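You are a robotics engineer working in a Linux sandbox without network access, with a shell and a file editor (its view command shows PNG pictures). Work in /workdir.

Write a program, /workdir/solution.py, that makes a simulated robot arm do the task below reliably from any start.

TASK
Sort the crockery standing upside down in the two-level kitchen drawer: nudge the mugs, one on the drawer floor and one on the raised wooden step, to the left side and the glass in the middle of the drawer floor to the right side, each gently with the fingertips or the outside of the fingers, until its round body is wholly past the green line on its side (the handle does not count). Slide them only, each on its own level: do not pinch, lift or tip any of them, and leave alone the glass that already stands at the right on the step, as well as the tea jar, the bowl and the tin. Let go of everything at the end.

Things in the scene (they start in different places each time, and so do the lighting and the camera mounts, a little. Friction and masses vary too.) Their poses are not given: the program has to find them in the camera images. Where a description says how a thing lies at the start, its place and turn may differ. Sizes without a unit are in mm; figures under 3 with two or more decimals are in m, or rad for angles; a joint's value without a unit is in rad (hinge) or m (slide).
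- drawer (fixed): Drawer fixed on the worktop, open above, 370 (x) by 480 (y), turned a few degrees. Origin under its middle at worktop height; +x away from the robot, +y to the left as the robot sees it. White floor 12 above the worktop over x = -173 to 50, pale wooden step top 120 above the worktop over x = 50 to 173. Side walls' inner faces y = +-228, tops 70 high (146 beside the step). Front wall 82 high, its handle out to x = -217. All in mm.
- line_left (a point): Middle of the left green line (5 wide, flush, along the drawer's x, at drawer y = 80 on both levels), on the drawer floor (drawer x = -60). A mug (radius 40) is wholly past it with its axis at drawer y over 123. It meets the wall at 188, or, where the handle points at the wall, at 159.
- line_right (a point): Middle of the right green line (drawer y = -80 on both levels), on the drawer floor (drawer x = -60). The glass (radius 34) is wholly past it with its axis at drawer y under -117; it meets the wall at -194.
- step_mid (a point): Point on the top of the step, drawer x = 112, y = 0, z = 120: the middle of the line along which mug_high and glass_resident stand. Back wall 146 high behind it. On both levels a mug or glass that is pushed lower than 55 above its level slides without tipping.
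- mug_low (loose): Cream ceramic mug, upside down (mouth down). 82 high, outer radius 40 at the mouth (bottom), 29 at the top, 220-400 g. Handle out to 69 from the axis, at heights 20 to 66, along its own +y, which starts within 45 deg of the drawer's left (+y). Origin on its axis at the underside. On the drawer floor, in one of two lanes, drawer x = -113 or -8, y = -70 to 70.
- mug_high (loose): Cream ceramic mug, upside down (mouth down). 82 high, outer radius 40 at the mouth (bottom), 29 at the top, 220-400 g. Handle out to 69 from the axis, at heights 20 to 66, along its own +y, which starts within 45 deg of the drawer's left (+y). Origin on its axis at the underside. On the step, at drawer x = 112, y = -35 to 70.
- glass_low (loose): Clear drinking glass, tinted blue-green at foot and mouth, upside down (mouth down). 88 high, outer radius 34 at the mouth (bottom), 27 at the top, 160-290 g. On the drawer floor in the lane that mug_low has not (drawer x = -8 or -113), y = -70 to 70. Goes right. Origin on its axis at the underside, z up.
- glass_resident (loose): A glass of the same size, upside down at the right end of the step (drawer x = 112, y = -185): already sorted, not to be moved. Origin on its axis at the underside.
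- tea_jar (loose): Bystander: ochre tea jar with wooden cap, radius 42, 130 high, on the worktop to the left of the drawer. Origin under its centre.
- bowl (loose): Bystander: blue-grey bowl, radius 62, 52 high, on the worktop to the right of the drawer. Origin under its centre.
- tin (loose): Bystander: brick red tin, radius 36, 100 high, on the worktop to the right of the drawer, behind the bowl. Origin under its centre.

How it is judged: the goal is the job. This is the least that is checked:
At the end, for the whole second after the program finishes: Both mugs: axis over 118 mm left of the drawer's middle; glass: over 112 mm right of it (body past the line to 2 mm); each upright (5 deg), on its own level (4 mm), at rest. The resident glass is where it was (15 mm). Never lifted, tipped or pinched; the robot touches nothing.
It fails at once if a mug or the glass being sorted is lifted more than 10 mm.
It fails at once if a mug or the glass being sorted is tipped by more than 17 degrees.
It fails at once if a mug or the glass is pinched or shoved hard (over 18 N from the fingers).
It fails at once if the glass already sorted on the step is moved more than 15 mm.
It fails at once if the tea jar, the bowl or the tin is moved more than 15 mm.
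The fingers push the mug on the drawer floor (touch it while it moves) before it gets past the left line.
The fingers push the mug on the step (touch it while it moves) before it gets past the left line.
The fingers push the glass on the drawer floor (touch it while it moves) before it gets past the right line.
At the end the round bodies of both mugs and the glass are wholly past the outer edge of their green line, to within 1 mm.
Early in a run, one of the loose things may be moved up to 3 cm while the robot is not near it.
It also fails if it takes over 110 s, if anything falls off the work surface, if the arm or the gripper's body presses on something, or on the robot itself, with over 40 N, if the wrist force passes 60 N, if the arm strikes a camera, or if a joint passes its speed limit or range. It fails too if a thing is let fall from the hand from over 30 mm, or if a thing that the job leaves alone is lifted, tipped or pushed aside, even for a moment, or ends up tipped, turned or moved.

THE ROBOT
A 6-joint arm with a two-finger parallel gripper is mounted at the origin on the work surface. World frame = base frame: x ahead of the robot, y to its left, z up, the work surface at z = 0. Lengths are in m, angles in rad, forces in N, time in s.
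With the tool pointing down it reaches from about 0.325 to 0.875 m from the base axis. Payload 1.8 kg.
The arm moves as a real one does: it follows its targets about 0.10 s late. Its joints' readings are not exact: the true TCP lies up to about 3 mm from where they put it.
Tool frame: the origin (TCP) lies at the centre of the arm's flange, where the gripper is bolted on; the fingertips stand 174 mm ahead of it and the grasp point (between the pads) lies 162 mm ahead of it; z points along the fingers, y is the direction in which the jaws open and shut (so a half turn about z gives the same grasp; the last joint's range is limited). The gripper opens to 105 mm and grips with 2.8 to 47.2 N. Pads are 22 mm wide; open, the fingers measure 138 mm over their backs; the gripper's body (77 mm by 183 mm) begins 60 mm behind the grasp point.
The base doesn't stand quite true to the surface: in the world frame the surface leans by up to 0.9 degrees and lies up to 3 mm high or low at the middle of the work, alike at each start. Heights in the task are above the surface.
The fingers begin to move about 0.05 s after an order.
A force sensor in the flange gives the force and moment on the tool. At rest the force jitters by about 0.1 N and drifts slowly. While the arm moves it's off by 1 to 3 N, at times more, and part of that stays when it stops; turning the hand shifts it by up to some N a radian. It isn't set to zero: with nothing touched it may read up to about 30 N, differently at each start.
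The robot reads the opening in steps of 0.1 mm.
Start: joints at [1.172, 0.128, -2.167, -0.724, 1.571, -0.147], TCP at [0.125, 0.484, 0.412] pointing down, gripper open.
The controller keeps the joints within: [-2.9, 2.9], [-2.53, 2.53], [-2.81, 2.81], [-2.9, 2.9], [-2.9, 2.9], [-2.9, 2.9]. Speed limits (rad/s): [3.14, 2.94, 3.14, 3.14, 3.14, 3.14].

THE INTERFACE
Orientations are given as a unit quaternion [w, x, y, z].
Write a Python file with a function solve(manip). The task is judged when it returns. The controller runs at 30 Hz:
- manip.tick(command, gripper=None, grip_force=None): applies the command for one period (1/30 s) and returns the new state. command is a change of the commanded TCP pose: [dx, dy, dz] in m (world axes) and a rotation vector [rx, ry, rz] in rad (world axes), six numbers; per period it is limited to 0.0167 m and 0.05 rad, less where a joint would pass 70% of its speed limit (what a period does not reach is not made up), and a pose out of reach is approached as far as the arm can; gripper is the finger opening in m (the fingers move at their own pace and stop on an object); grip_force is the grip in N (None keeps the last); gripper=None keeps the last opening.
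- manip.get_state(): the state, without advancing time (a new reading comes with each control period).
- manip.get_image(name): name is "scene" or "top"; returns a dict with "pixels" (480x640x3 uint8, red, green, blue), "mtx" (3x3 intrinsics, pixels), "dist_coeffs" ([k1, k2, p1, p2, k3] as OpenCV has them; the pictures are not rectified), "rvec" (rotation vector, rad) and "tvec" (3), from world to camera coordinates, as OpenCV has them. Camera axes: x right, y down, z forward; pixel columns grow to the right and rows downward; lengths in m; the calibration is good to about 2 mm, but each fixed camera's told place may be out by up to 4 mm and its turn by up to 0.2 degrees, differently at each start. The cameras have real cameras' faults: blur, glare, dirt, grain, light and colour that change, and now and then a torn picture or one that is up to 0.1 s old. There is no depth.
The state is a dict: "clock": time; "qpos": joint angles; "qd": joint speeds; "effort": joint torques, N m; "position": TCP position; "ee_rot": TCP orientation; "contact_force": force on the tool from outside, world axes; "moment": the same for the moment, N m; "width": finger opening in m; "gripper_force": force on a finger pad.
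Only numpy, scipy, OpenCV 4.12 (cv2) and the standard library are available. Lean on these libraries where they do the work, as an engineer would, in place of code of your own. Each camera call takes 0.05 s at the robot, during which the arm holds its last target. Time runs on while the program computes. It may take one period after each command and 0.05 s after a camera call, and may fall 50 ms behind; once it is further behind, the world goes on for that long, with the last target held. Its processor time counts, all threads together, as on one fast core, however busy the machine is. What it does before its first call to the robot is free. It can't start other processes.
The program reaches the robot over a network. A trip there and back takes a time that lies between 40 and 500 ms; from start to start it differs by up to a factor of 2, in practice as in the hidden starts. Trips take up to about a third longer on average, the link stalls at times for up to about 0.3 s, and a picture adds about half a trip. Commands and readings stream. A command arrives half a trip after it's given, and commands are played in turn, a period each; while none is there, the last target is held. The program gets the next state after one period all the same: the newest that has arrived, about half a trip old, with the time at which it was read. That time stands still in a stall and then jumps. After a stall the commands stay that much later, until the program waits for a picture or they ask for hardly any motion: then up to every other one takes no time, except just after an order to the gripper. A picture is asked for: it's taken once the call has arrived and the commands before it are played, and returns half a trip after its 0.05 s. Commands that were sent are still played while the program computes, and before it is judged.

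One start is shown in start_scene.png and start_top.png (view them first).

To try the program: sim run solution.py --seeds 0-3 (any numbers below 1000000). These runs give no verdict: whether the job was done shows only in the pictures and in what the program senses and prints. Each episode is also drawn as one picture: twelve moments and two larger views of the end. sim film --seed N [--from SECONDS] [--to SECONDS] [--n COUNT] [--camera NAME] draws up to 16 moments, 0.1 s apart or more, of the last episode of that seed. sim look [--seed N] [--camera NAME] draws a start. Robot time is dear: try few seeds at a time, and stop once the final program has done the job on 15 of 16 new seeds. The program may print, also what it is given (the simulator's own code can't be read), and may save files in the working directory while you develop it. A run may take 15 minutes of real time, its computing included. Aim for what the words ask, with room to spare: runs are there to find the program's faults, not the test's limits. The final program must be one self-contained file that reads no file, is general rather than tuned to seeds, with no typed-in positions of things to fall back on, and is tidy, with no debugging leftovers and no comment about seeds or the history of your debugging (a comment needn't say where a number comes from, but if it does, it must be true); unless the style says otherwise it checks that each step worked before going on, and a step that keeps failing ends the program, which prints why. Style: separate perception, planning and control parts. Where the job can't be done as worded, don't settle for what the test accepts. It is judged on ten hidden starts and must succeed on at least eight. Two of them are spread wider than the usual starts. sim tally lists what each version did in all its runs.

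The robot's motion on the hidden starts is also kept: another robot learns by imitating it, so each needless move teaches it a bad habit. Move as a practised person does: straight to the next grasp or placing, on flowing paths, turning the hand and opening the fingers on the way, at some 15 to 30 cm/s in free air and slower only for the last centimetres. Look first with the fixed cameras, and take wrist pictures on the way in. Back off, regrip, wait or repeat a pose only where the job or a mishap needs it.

View /workdir/start_scene.png

View /workdir/start_top.png

```bash
cd /workdir; ls -la; sim --help; sim run --help; sim look --help; sim film --help; nproc; python3 -c "import cv2, scipy, matplotlib; print(cv2.__version__)"
```

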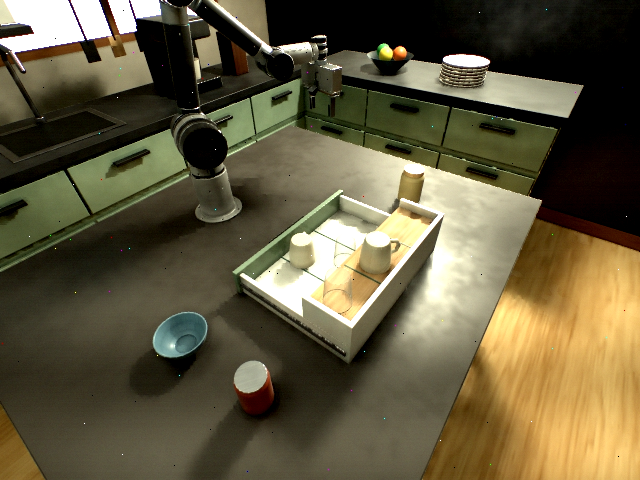

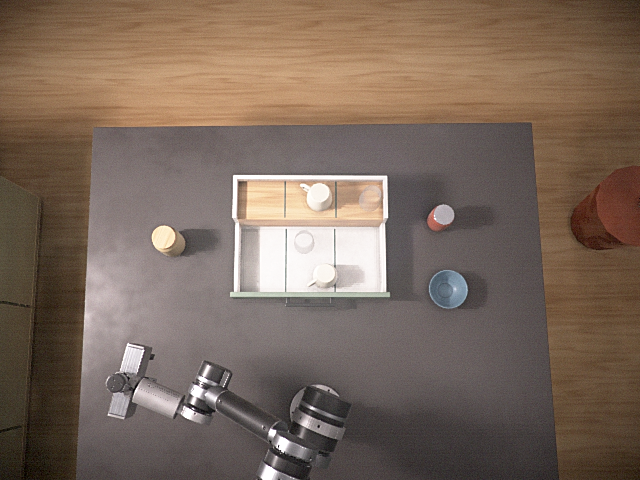

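```text
total 940
drwxr-xr-x  3 agent agent   4096 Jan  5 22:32 .
drwxr-xr-x 23 root  root    4096 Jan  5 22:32 ..
drwxr-xr-x  2 agent agent   4096 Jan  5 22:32 pics
-rw-r--r--  1 agent agent 424677 Jan  1  1970 start_scene.png
-rw-r--r--  1 agent agent 521291 Jan  1  1970 start_top.png
usage: sim [-h] {run,look,film,tally} ...

positional arguments:
  {run,look,film,tally}

options:
  -h, --help            show this help message and exit
usage: sim run [-h] [--seeds SEEDS] [--film] program

positional arguments:
  program

options:
  -h, --help     show this help message and exit
  --seeds SEEDS
  --film
usage: sim look [-h] [--seed SEED] [--camera CAMERA]

options:
  -h, --help       show this help message and exit
  --seed SEED
  --camera CAMERA
usage: sim film [-h] [--seed SEED] [--from START] [--to STOP] [--n N]
                [--camera CAMERA]

options:
  -h, --help       show this help message and exit
  --seed SEED
  --from START
  --to STOP
  --n N
  --camera CAMERA
4
Traceback (most recent call last):
  File "<string>", line 1, in <module>
    import cv2, scipy, matplotlib; print(cv2.__version__)
    ^^^^^^^^^^^^^^^^^^^^^^^^^^^^^
ModuleNotFoundError: No module named 'matplotlib'
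```

```bash
cd /workdir; mkdir -p data; cat > cap.py <<'E'
import numpy as np, pickle, time, os
def solve(manip):
    s=manip.get_state(); print(s)
    d={'top':[], 'scene':[]}
    for i in range(3):
        for n in d:
            d[n].append(manip.get_image(n)); print(n, manip.get_state()['clock'])
    k=len(os.listdir('/workdir/data'))
    tag='%.6f'%abs(d['top'][0]['tvec'][0])
    pickle.dump(d,open('/workdir/data/%s.pkl'%tag,'wb'))
    print('tag',tag)
    for n in d: print(n,{k:v for k,v in d[n][0].items() if k!='pixels'})
E
time sim run cap.py --seeds 0-3; time sim look --seed 5; ls pics data; sim tally
```

```text
seed 0: ran (3.24 s)
  peaks (forces smoothed over 0.04 s; joint_speed as a share of its limit): {'wrist_N': 0.01, 'joint_speed': 0.0}
  printed:
    {'clock': 0.0, 'qpos': array([ 1.17230708,  0.12879878, -2.16789738, -0.72374184,  1.57080655,
           -0.14670371]), 'qd': array([ 1.28955354e-03, -9.50470785e-04, -2.15075712e-03, -1.13107116e-03,
           -2.59674172e-03,  3.43579563e-05]), 'effort': array([-2.29985739e-01, -2.52842358e+01,  1.93602750e+01, -3.29452645e+00,
           -1.23701949e-02,  1.74329764e-03]), 'position': array([0.12447764, 0.48405218, 0.41158416]), 'ee_rot': array([ 5.24922170e-04,  7.90294928e-01,  6.12725683e-01, -9.42718914e-04]), 'contact_force': array([  6.5281581 ,  12.48395516, -20.90659487]), 'moment': array([ 0.32811709, -0.39878974, -0.1351287 ]), 'gripper_force': 0.0, 'width': 0.105376}
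    top 0.225
    scene 0.575
    top 0.875
    scene 1.1917
    top 1.5417
    scene 1.8583
    tag 0.009825
    top {'mtx': array([[605.8,   0. , 314.7],
           [  0. , 605.8, 251.4],
           [  0. ,   0. ,   1. ]]), 'dist_coeffs': array([0.0078, 0.    , 0.    , 0.    , 0.    ]), 'rvec': array([ 2.13789503, -2.14967406,  0.17055419]), 'tvec': array([-0.0098249 ,  0.51238885,  1.91611619])}
    scene {'mtx': array([[332.13333333,   0.        , 319.5       ],
           [  0.        , 332.13333333, 239.5       ],
           [  0.        ,   0.        ,   1.        ]]), 'dist_coeffs': array([0.0016, 0.    , 0.    , 0.    , 0.    ]), 'rvec': array([ 2.225876  ,  0.70542265, -0.32635629]), 'tvec': array([-0.40128782, -0.12602306,  1.24102743])}
seed 1: ran (3.58 s)
  peaks (forces smoothed over 0.04 s; joint_speed as a share of its limit): {'wrist_N': 0.01, 'joint_speed': 0.0}
  printed:
    {'clock': 0.0, 'qpos': array([ 1.17230865,  0.12880022, -2.16789957, -0.7237434 ,  1.570807  ,
           -0.14669956]), 'qd': array([-6.42087435e-04,  4.11201385e-04, -1.73877140e-03, -8.47749394e-05,
            2.77841217e-03,  2.47164527e-03]), 'effort': array([-2.29001450e-01, -2.52901878e+01,  1.93625215e+01, -3.29385239e+00,
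           -7.35448084e-03,  4.15453474e-03]), 'position': array([0.12447674, 0.48405211, 0.41158279]), 'ee_rot': array([ 5.25238474e-04,  7.90295719e-01,  6.12724661e-01, -9.43726556e-04]), 'contact_force': array([  1.84161681, -11.94635432,  -5.39226332]), 'moment': array([-0.13404905,  0.03968723, -0.12590608]), 'gripper_force': 0.0, 'width': 0.105376}
    top 0.2667
    scene 0.6333
    top 0.9917
    scene 1.3583
    top 1.7833
    scene 2.1667
    tag 0.012416
    top {'mtx': array([[605.8,   0. , 314.7],
           [  0. , 605.8, 251.4],
           [  0. ,   0. ,   1. ]]), 'dist_coeffs': array([0.0078, 0.    , 0.    , 0.    , 0.    ]), 'rvec': array([ 2.11805276, -2.16089352,  0.17121368]), 'tvec': array([0.01241614, 0.51009458, 1.93861836])}
    scene {'mtx': array([[332.13333333,   0.        , 319.5       ],
           [  0.        , 332.13333333, 239.5       ],
           [  0.        ,   0.        ,   1.        ]]), 'dist_coeffs': array([0.0016, 0.    , 0.    , 0.    , 0.    ]), 'rvec': array([ 2.18604394,  0.67603458, -0.3243758 ]), 'tvec': array([-0.41056357, -0.10739129,  1.23007615])}
seed 2: ran (3.27 s)
  peaks (forces smoothed over 0.04 s; joint_speed as a share of its limit): {'wrist_N': 0.01, 'joint_speed': 0.0}
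  printed:
    {'clock': 0.0, 'qpos': array([ 1.17231076,  0.12880028, -2.16789856, -0.72374199,  1.57080529,
           -0.1466983 ]), 'qd': array([-0.00099042, -0.0013328 ,  0.00242285,  0.00103931,  0.00142492,
           -0.00201958]), 'effort': array([-2.29969433e-01, -2.52941888e+01,  1.93600976e+01, -3.29461694e+00,
           -1.19583375e-02, -3.34184806e-03]), 'position': array([0.12447586, 0.48405253, 0.41158292]), 'ee_rot': array([ 5.26097543e-04,  7.90295457e-01,  6.12724999e-01, -9.43507120e-04]), 'contact_force': array([ -0.48865822,  -4.51527729, -17.95345983]), 'moment': array([ 0.12859117,  0.25587479, -0.06710074]), 'gripper_force': 0.0, 'width': 0.105376}
    top 0.2667
    scene 0.5833
    top 0.8833
    scene 1.2333
    top 1.5417
    scene 1.8833
    tag 0.020911
    top {'mtx': array([[605.8,   0. , 314.7],
           [  0. , 605.8, 251.4],
           [  0. ,   0. ,   1. ]]), 'dist_coeffs': array([0.0078, 0.    , 0.    , 0.    , 0.    ]), 'rvec': array([ 2.16734601, -2.13134546,  0.19065297]), 'tvec': array([-0.02091096,  0.51655684,  1.94096555])}
    scene {'mtx': array([[332.13333333,   0.        , 319.5       ],
           [  0.        , 332.13333333, 239.5       ],
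           [  0.        ,   0.        ,   1.        ]]), 'dist_coeffs': array([0.0016, 0.    , 0.    , 0.    , 0.    ]), 'rvec': array([ 2.23117747,  0.70204097, -0.35109846]), 'tvec': array([-0.40072922, -0.13672176,  1.24531457])}
seed 3: ran (3.82 s)
  peaks (forces smoothed over 0.04 s; joint_speed as a share of its limit): {'wrist_N': 0.01, 'joint_speed': 0.0}
  printed:
    {'clock': 0.0, 'qpos': array([ 1.17230924,  0.12879999, -2.16790013, -0.72374217,  1.57080911,
           -0.14670039]), 'qd': array([-0.00145044,  0.00131445,  0.00095223,  0.00159535, -0.00081945,
           -0.00136361]), 'effort': array([-2.33768385e-01, -2.53009109e+01,  1.93590750e+01, -3.28952468e+00,
           -9.81645439e-03, -7.23198478e-04]), 'position': array([0.12447629, 0.48405201, 0.4115824 ]), 'ee_rot': array([ 5.24702051e-04,  7.90295285e-01,  6.12725220e-01, -9.44928411e-04]), 'contact_force': array([5.9061883 , 0.01772954, 0.63257857]), 'moment': array([ 0.00082682, -0.07733399, -0.04035789]), 'gripper_force': 0.0, 'width': 0.105376}
    top 0.3083
    scene 0.7167
    top 1.1
    scene 1.5667
    top 1.9583
    scene 2.3667
    tag 0.001139
    top {'mtx': array([[605.8,   0. , 314.7],
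           [  0. , 605.8, 251.4],
           [  0. ,   0. ,   1. ]]), 'dist_coeffs': array([0.0078, 0.    , 0.    , 0.    , 0.    ]), 'rvec': array([ 2.17477841, -2.12492278,  0.14800727]), 'tvec': array([1.13918972e-03, 4.93569281e-01, 1.94962089e+00])}
    scene {'mtx': array([[332.13333333,   0.        , 319.5       ],
           [  0.        , 332.13333333, 239.5       ],
           [  0.        ,   0.        ,   1.        ]]), 'dist_coeffs': array([0.0016, 0.    , 0.    , 0.    , 0.    ]), 'rvec': array([ 2.22008961,  0.70769233, -0.33686474]), 'tvec': array([-0.40007424, -0.14029171,  1.25216204])}
4 run
picture: /workdir/pics/look_1.png
data:
0.001139.pkl
0.009825.pkl
0.012416.pkl
0.020911.pkl

pics:
look_1.png
version 1, cap.py: 4 runs, on seeds 0-3; peak wrist force 0 N, highest fall 0 mm, largest shift of a thing to be left alone 0 mm
The program as it stands hasn't run.

real	0m9.510s
user	0m0.019s
sys	0m0.008s

real	0m2.384s
user	0m0.024s
sys	0m0.000s
```

```bash
cd /workdir; cat > view.py <<'E'
import pickle,glob,cv2,numpy as np,os,sys
fs=sorted(glob.glob('data/*.pkl'),key=os.path.getmtime)
rows=[]
for f in fs[:4]:
    d=pickle.load(open(f,'rb'))
    a=d['top'][0]['pixels'][160:320,210:410]; b=d['scene'][0]['pixels'][170:370,215:465]
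    for n in d:
        R=cv2.Rodrigues(d[n][0]['rvec'])[0]; print(n,-R.T@d[n][0]['tvec'])
    rows.append(np.hstack([cv2.resize(a,(900,720),interpolation=cv2.INTER_CUBIC),cv2.resize(b,(900,720),interpolation=cv2.INTER_CUBIC)]))
cv2.imwrite('v0.png',np.vstack(rows[:2])[...,::-1]);cv2.imwrite('v1.png',np.vstack(rows[2:])[...,::-1])
E
python3 view.py
```

View /workdir/v0.png

View /workdir/v1.png

View /workdir/pics/look_1.png

```text
top [0.20794725 0.02595756 1.99767356]
scene [ 0.93427206 -0.57208593  0.72796877]
top [ 2.12966049e-01 -1.87942721e-03  1.97199950e+00]
scene [ 0.91448557 -0.5765795   0.74049649]
top [0.2212265  0.00904017 1.99890237]
scene [ 0.93286053 -0.58797343  0.72918408]
top [0.19823207 0.00803334 1.99480107]
scene [ 0.91593531 -0.59873003  0.70410762]
```

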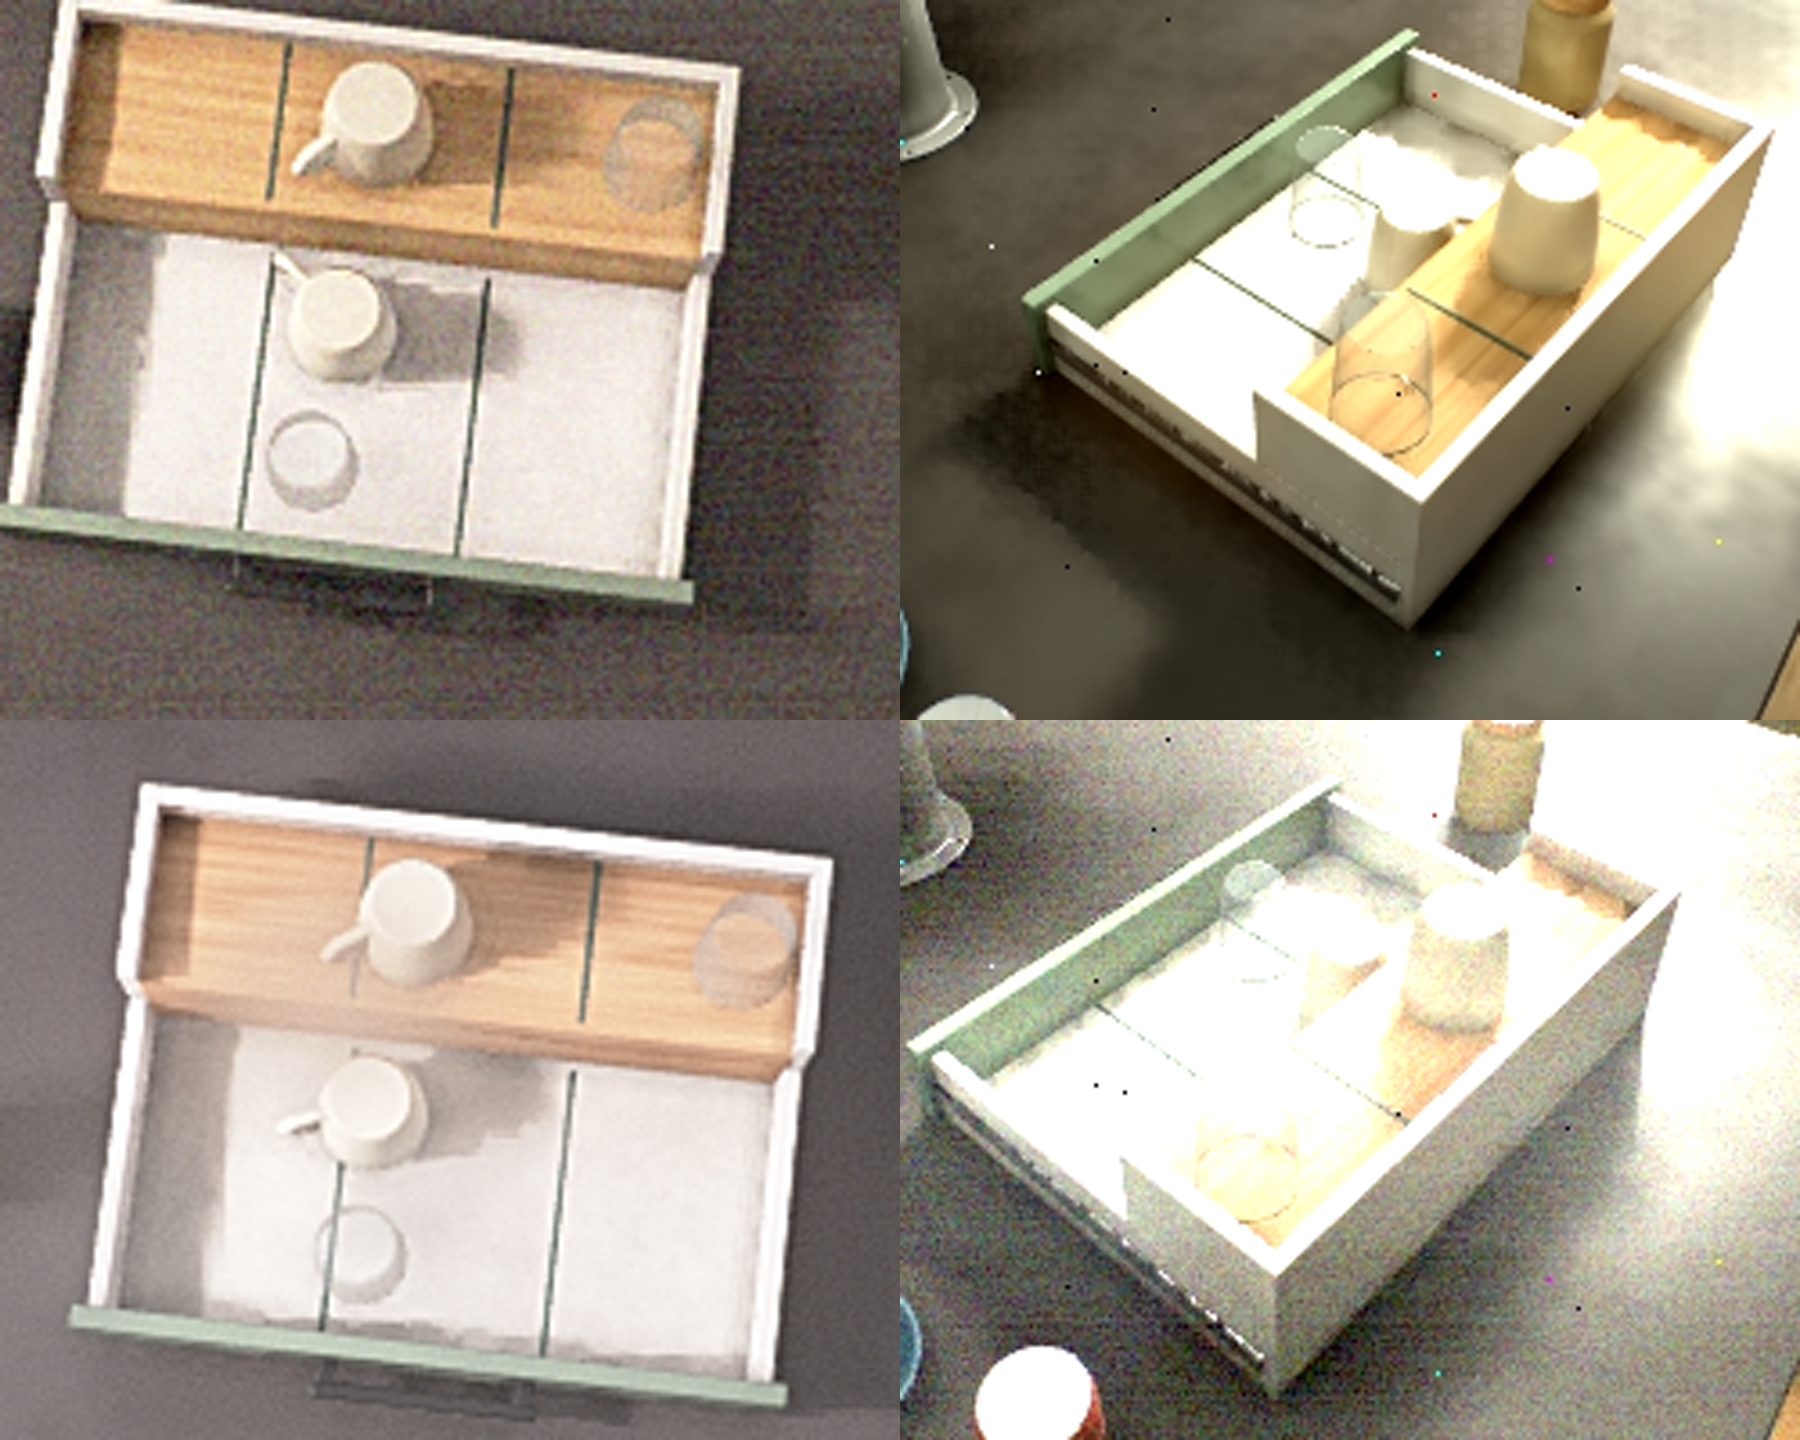

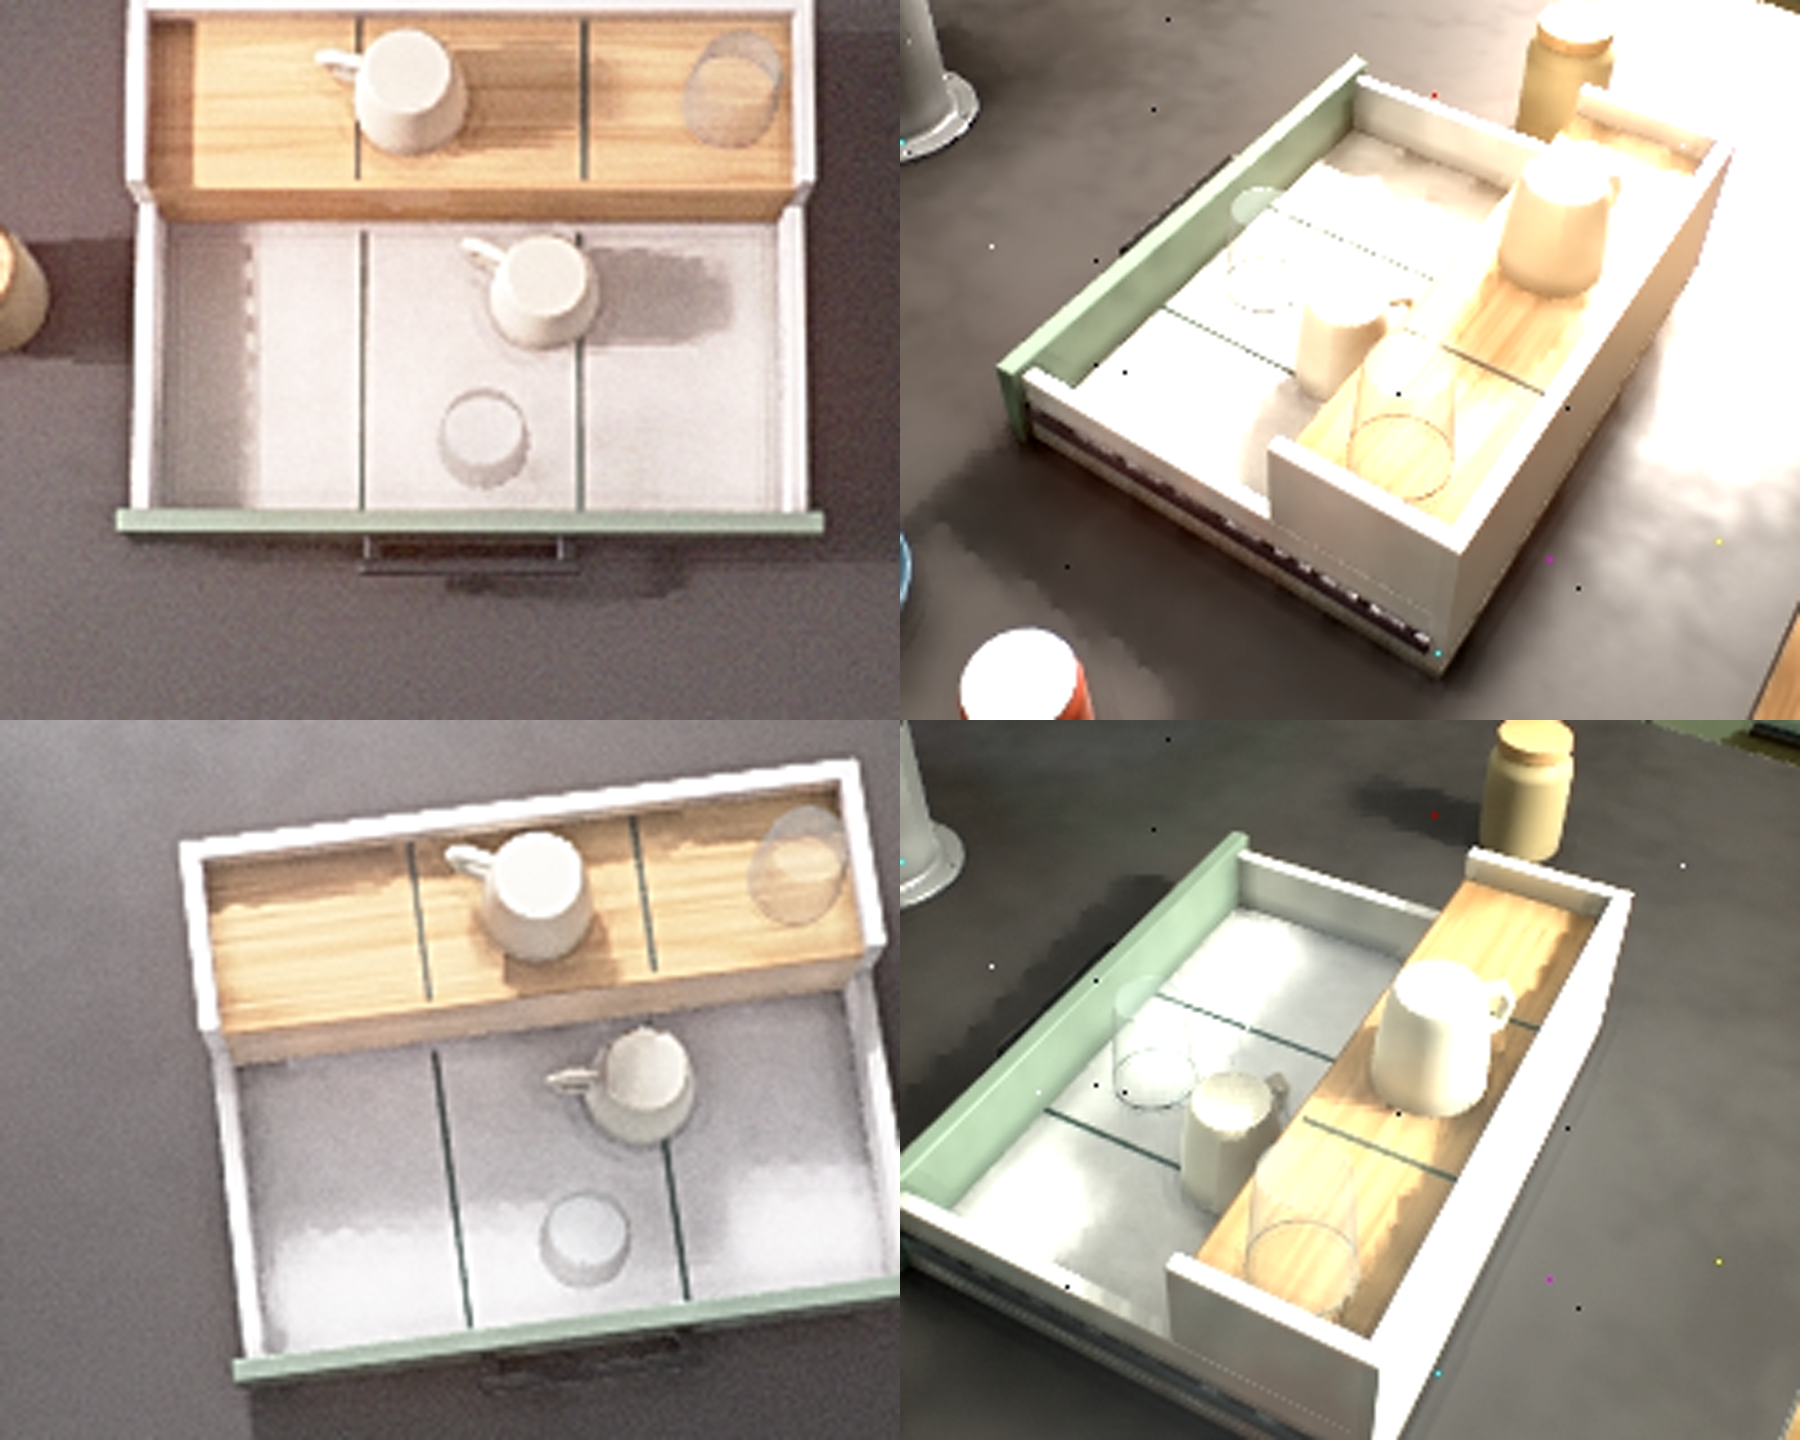

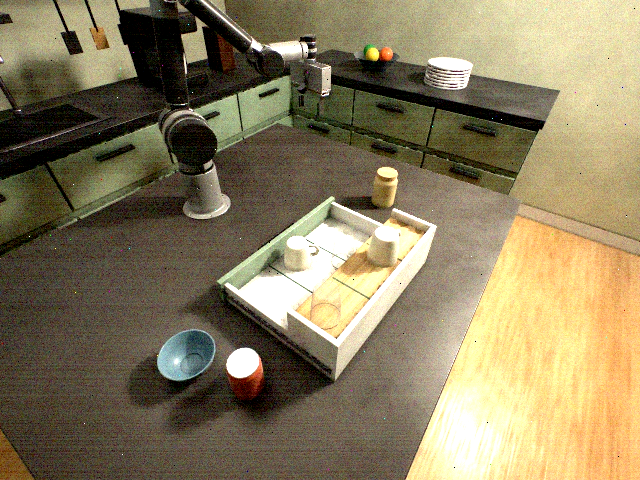

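```bash
cd /workdir; cat > cap.py <<'E'
import numpy as np, pickle
def solve(manip):
    d={'top':[], 'scene':[]}
    for n in ('top','scene','top'): d[n].append(manip.get_image(n))
    tag='%.6f'%abs(d['top'][0]['tvec'][0])
    pickle.dump(d,open('/workdir/data/%s.pkl'%tag,'wb'))
    print('tag',tag,manip.get_state()['clock'])
E
sim run cap.py --seeds 4-23 | grep tag
cat > mv.py <<'E'
import numpy as np, pickle
from scipy.spatial.transform import Rotation as Ro
def solve(manip):
    s=manip.get_state(); p=s['position'].copy(); R=Ro.from_quat(np.roll(s['ee_rot'],-1)); log=[];out=[]
    def go(p1,R1,T,g):
        nonlocal p,R
        n=int(T*30); u=np.linspace(0,1,n+1); u=np.diff(u*u*(3-2*u)); dp=np.array(p1)-p; dr=(R1*R.inv()).as_rotvec()
        for k in u: log.append(manip.tick(np.r_[dp*k,dr*k],gripper=g))
        for k in range(10): log.append(manip.tick(np.zeros(6)))
        p=np.array(p1);R=R1
        out.append((manip.get_image('top'),manip.get_image('scene'),manip.get_state()))
        print(p1,out[-1][2]['position'],out[-1][2]['qpos'],out[-1][2]['width'],out[-1][2]['contact_force'])
    D=Ro.from_matrix([[0,1,0],[1,0,0],[0,0,-1]])
    go([.55,.1,.42],D,2.5,.024)
    go([.68,-.08,.42],D,1.2,.024)
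    go([.70,-.36,.60],Ro.from_euler('z',40,degrees=True)*D,2,.024)
    go([.70,-.36,.60],Ro.from_euler('z',-47,degrees=True)*D,1.8,.024)
    pickle.dump((log,out),open('/workdir/mv.pkl','wb'))
E
sim run mv.py --seeds 3
python3 - <<'E'
import pickle,cv2,numpy as np,glob,os
log,out=pickle.load(open('mv.pkl','rb'))
r=lambda a:cv2.resize(a,(960,720),interpolation=cv2.INTER_CUBIC)
cv2.imwrite('v0.png',np.vstack([np.hstack([r(out[0][0]['pixels'][120:420,130:530]),r(out[1][0]['pixels'][120:420,130:530])]),np.hstack([r(out[2][1]['pixels']),r(out[3][1]['pixels'])])])[...,::-1])
fs=sorted(glob.glob('data/*.pkl'),key=os.path.getmtime)[4:]
t=[cv2.resize(pickle.load(open(f,'rb'))['top'][0]['pixels'][145:325,205:425],None,fx=2,fy=2,interpolation=cv2.INTER_CUBIC) for f in fs]
cv2.imwrite('v1.png',np.vstack([np.hstack(t[i:i+5]) for i in range(0,20,5)])[...,::-1])
E
```

View /workdir/v0.png

View /workdir/v1.png

```text
    tag 0.001790 1.275
    tag 0.003016 1.3167
    tag 0.023402 0.775
    tag 0.003623 1.275
    tag 0.032059 0.9
    tag 0.006188 1.1417
    tag 0.028350 1.15
    tag 0.011886 0.8833
    tag 0.012910 1.2583
    tag 0.003090 1.025
    tag 0.022035 1.1083
    tag 0.005506 0.9833
    tag 0.014867 1.3417
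    tag 0.007971 1.3
    tag 0.000823 0.8333
    tag 0.013193 1.15
    tag 0.024506 1.175
    tag 0.006226 1.025
    tag 0.013005 1.2167
    tag 0.017108 1.1167
seed 3: ran (13.78 s)
  peaks (forces smoothed over 0.04 s; joint_speed as a share of its limit): {'wrist_N': 0.86, 'joint_speed': 0.4}
  printed:
    [0.55, 0.1, 0.42] [0.55017746 0.10015031 0.42056956] [ 0.04880939  0.24685739 -1.98014154 -0.65607187  1.57287951 -1.52197153] 0.023975999999999997 [ 5.28389392 -0.11178536  0.32002315]
    [0.68, -0.08, 0.42] [ 0.68009154 -0.08106005  0.42010584] [-0.22569313  0.52217219 -1.55449677 -0.50448212  1.57288078 -1.79479554] 0.023975999999999997 [5.3904985  0.41416869 0.32606718]
    [0.7, -0.36, 0.6] [ 0.7000535  -0.35978271  0.60099029] [-0.56780238  0.75114617 -0.57168921  0.24982623  1.5719299  -2.83680663] 0.023975999999999997 [3.91965491 0.84368952 0.65681471]
    [0.7, -0.36, 0.6] [ 0.70036069 -0.35999083  0.60004938] [-0.56780807  0.75125683 -0.57527054  0.24496166  1.5717925  -1.3183833 ] 0.023975999999999997 [ 6.65179948 -0.87216829  0.34664767]
seed 3 drawn, picture: /workdir/pics/film_25_3.png
1 run
```

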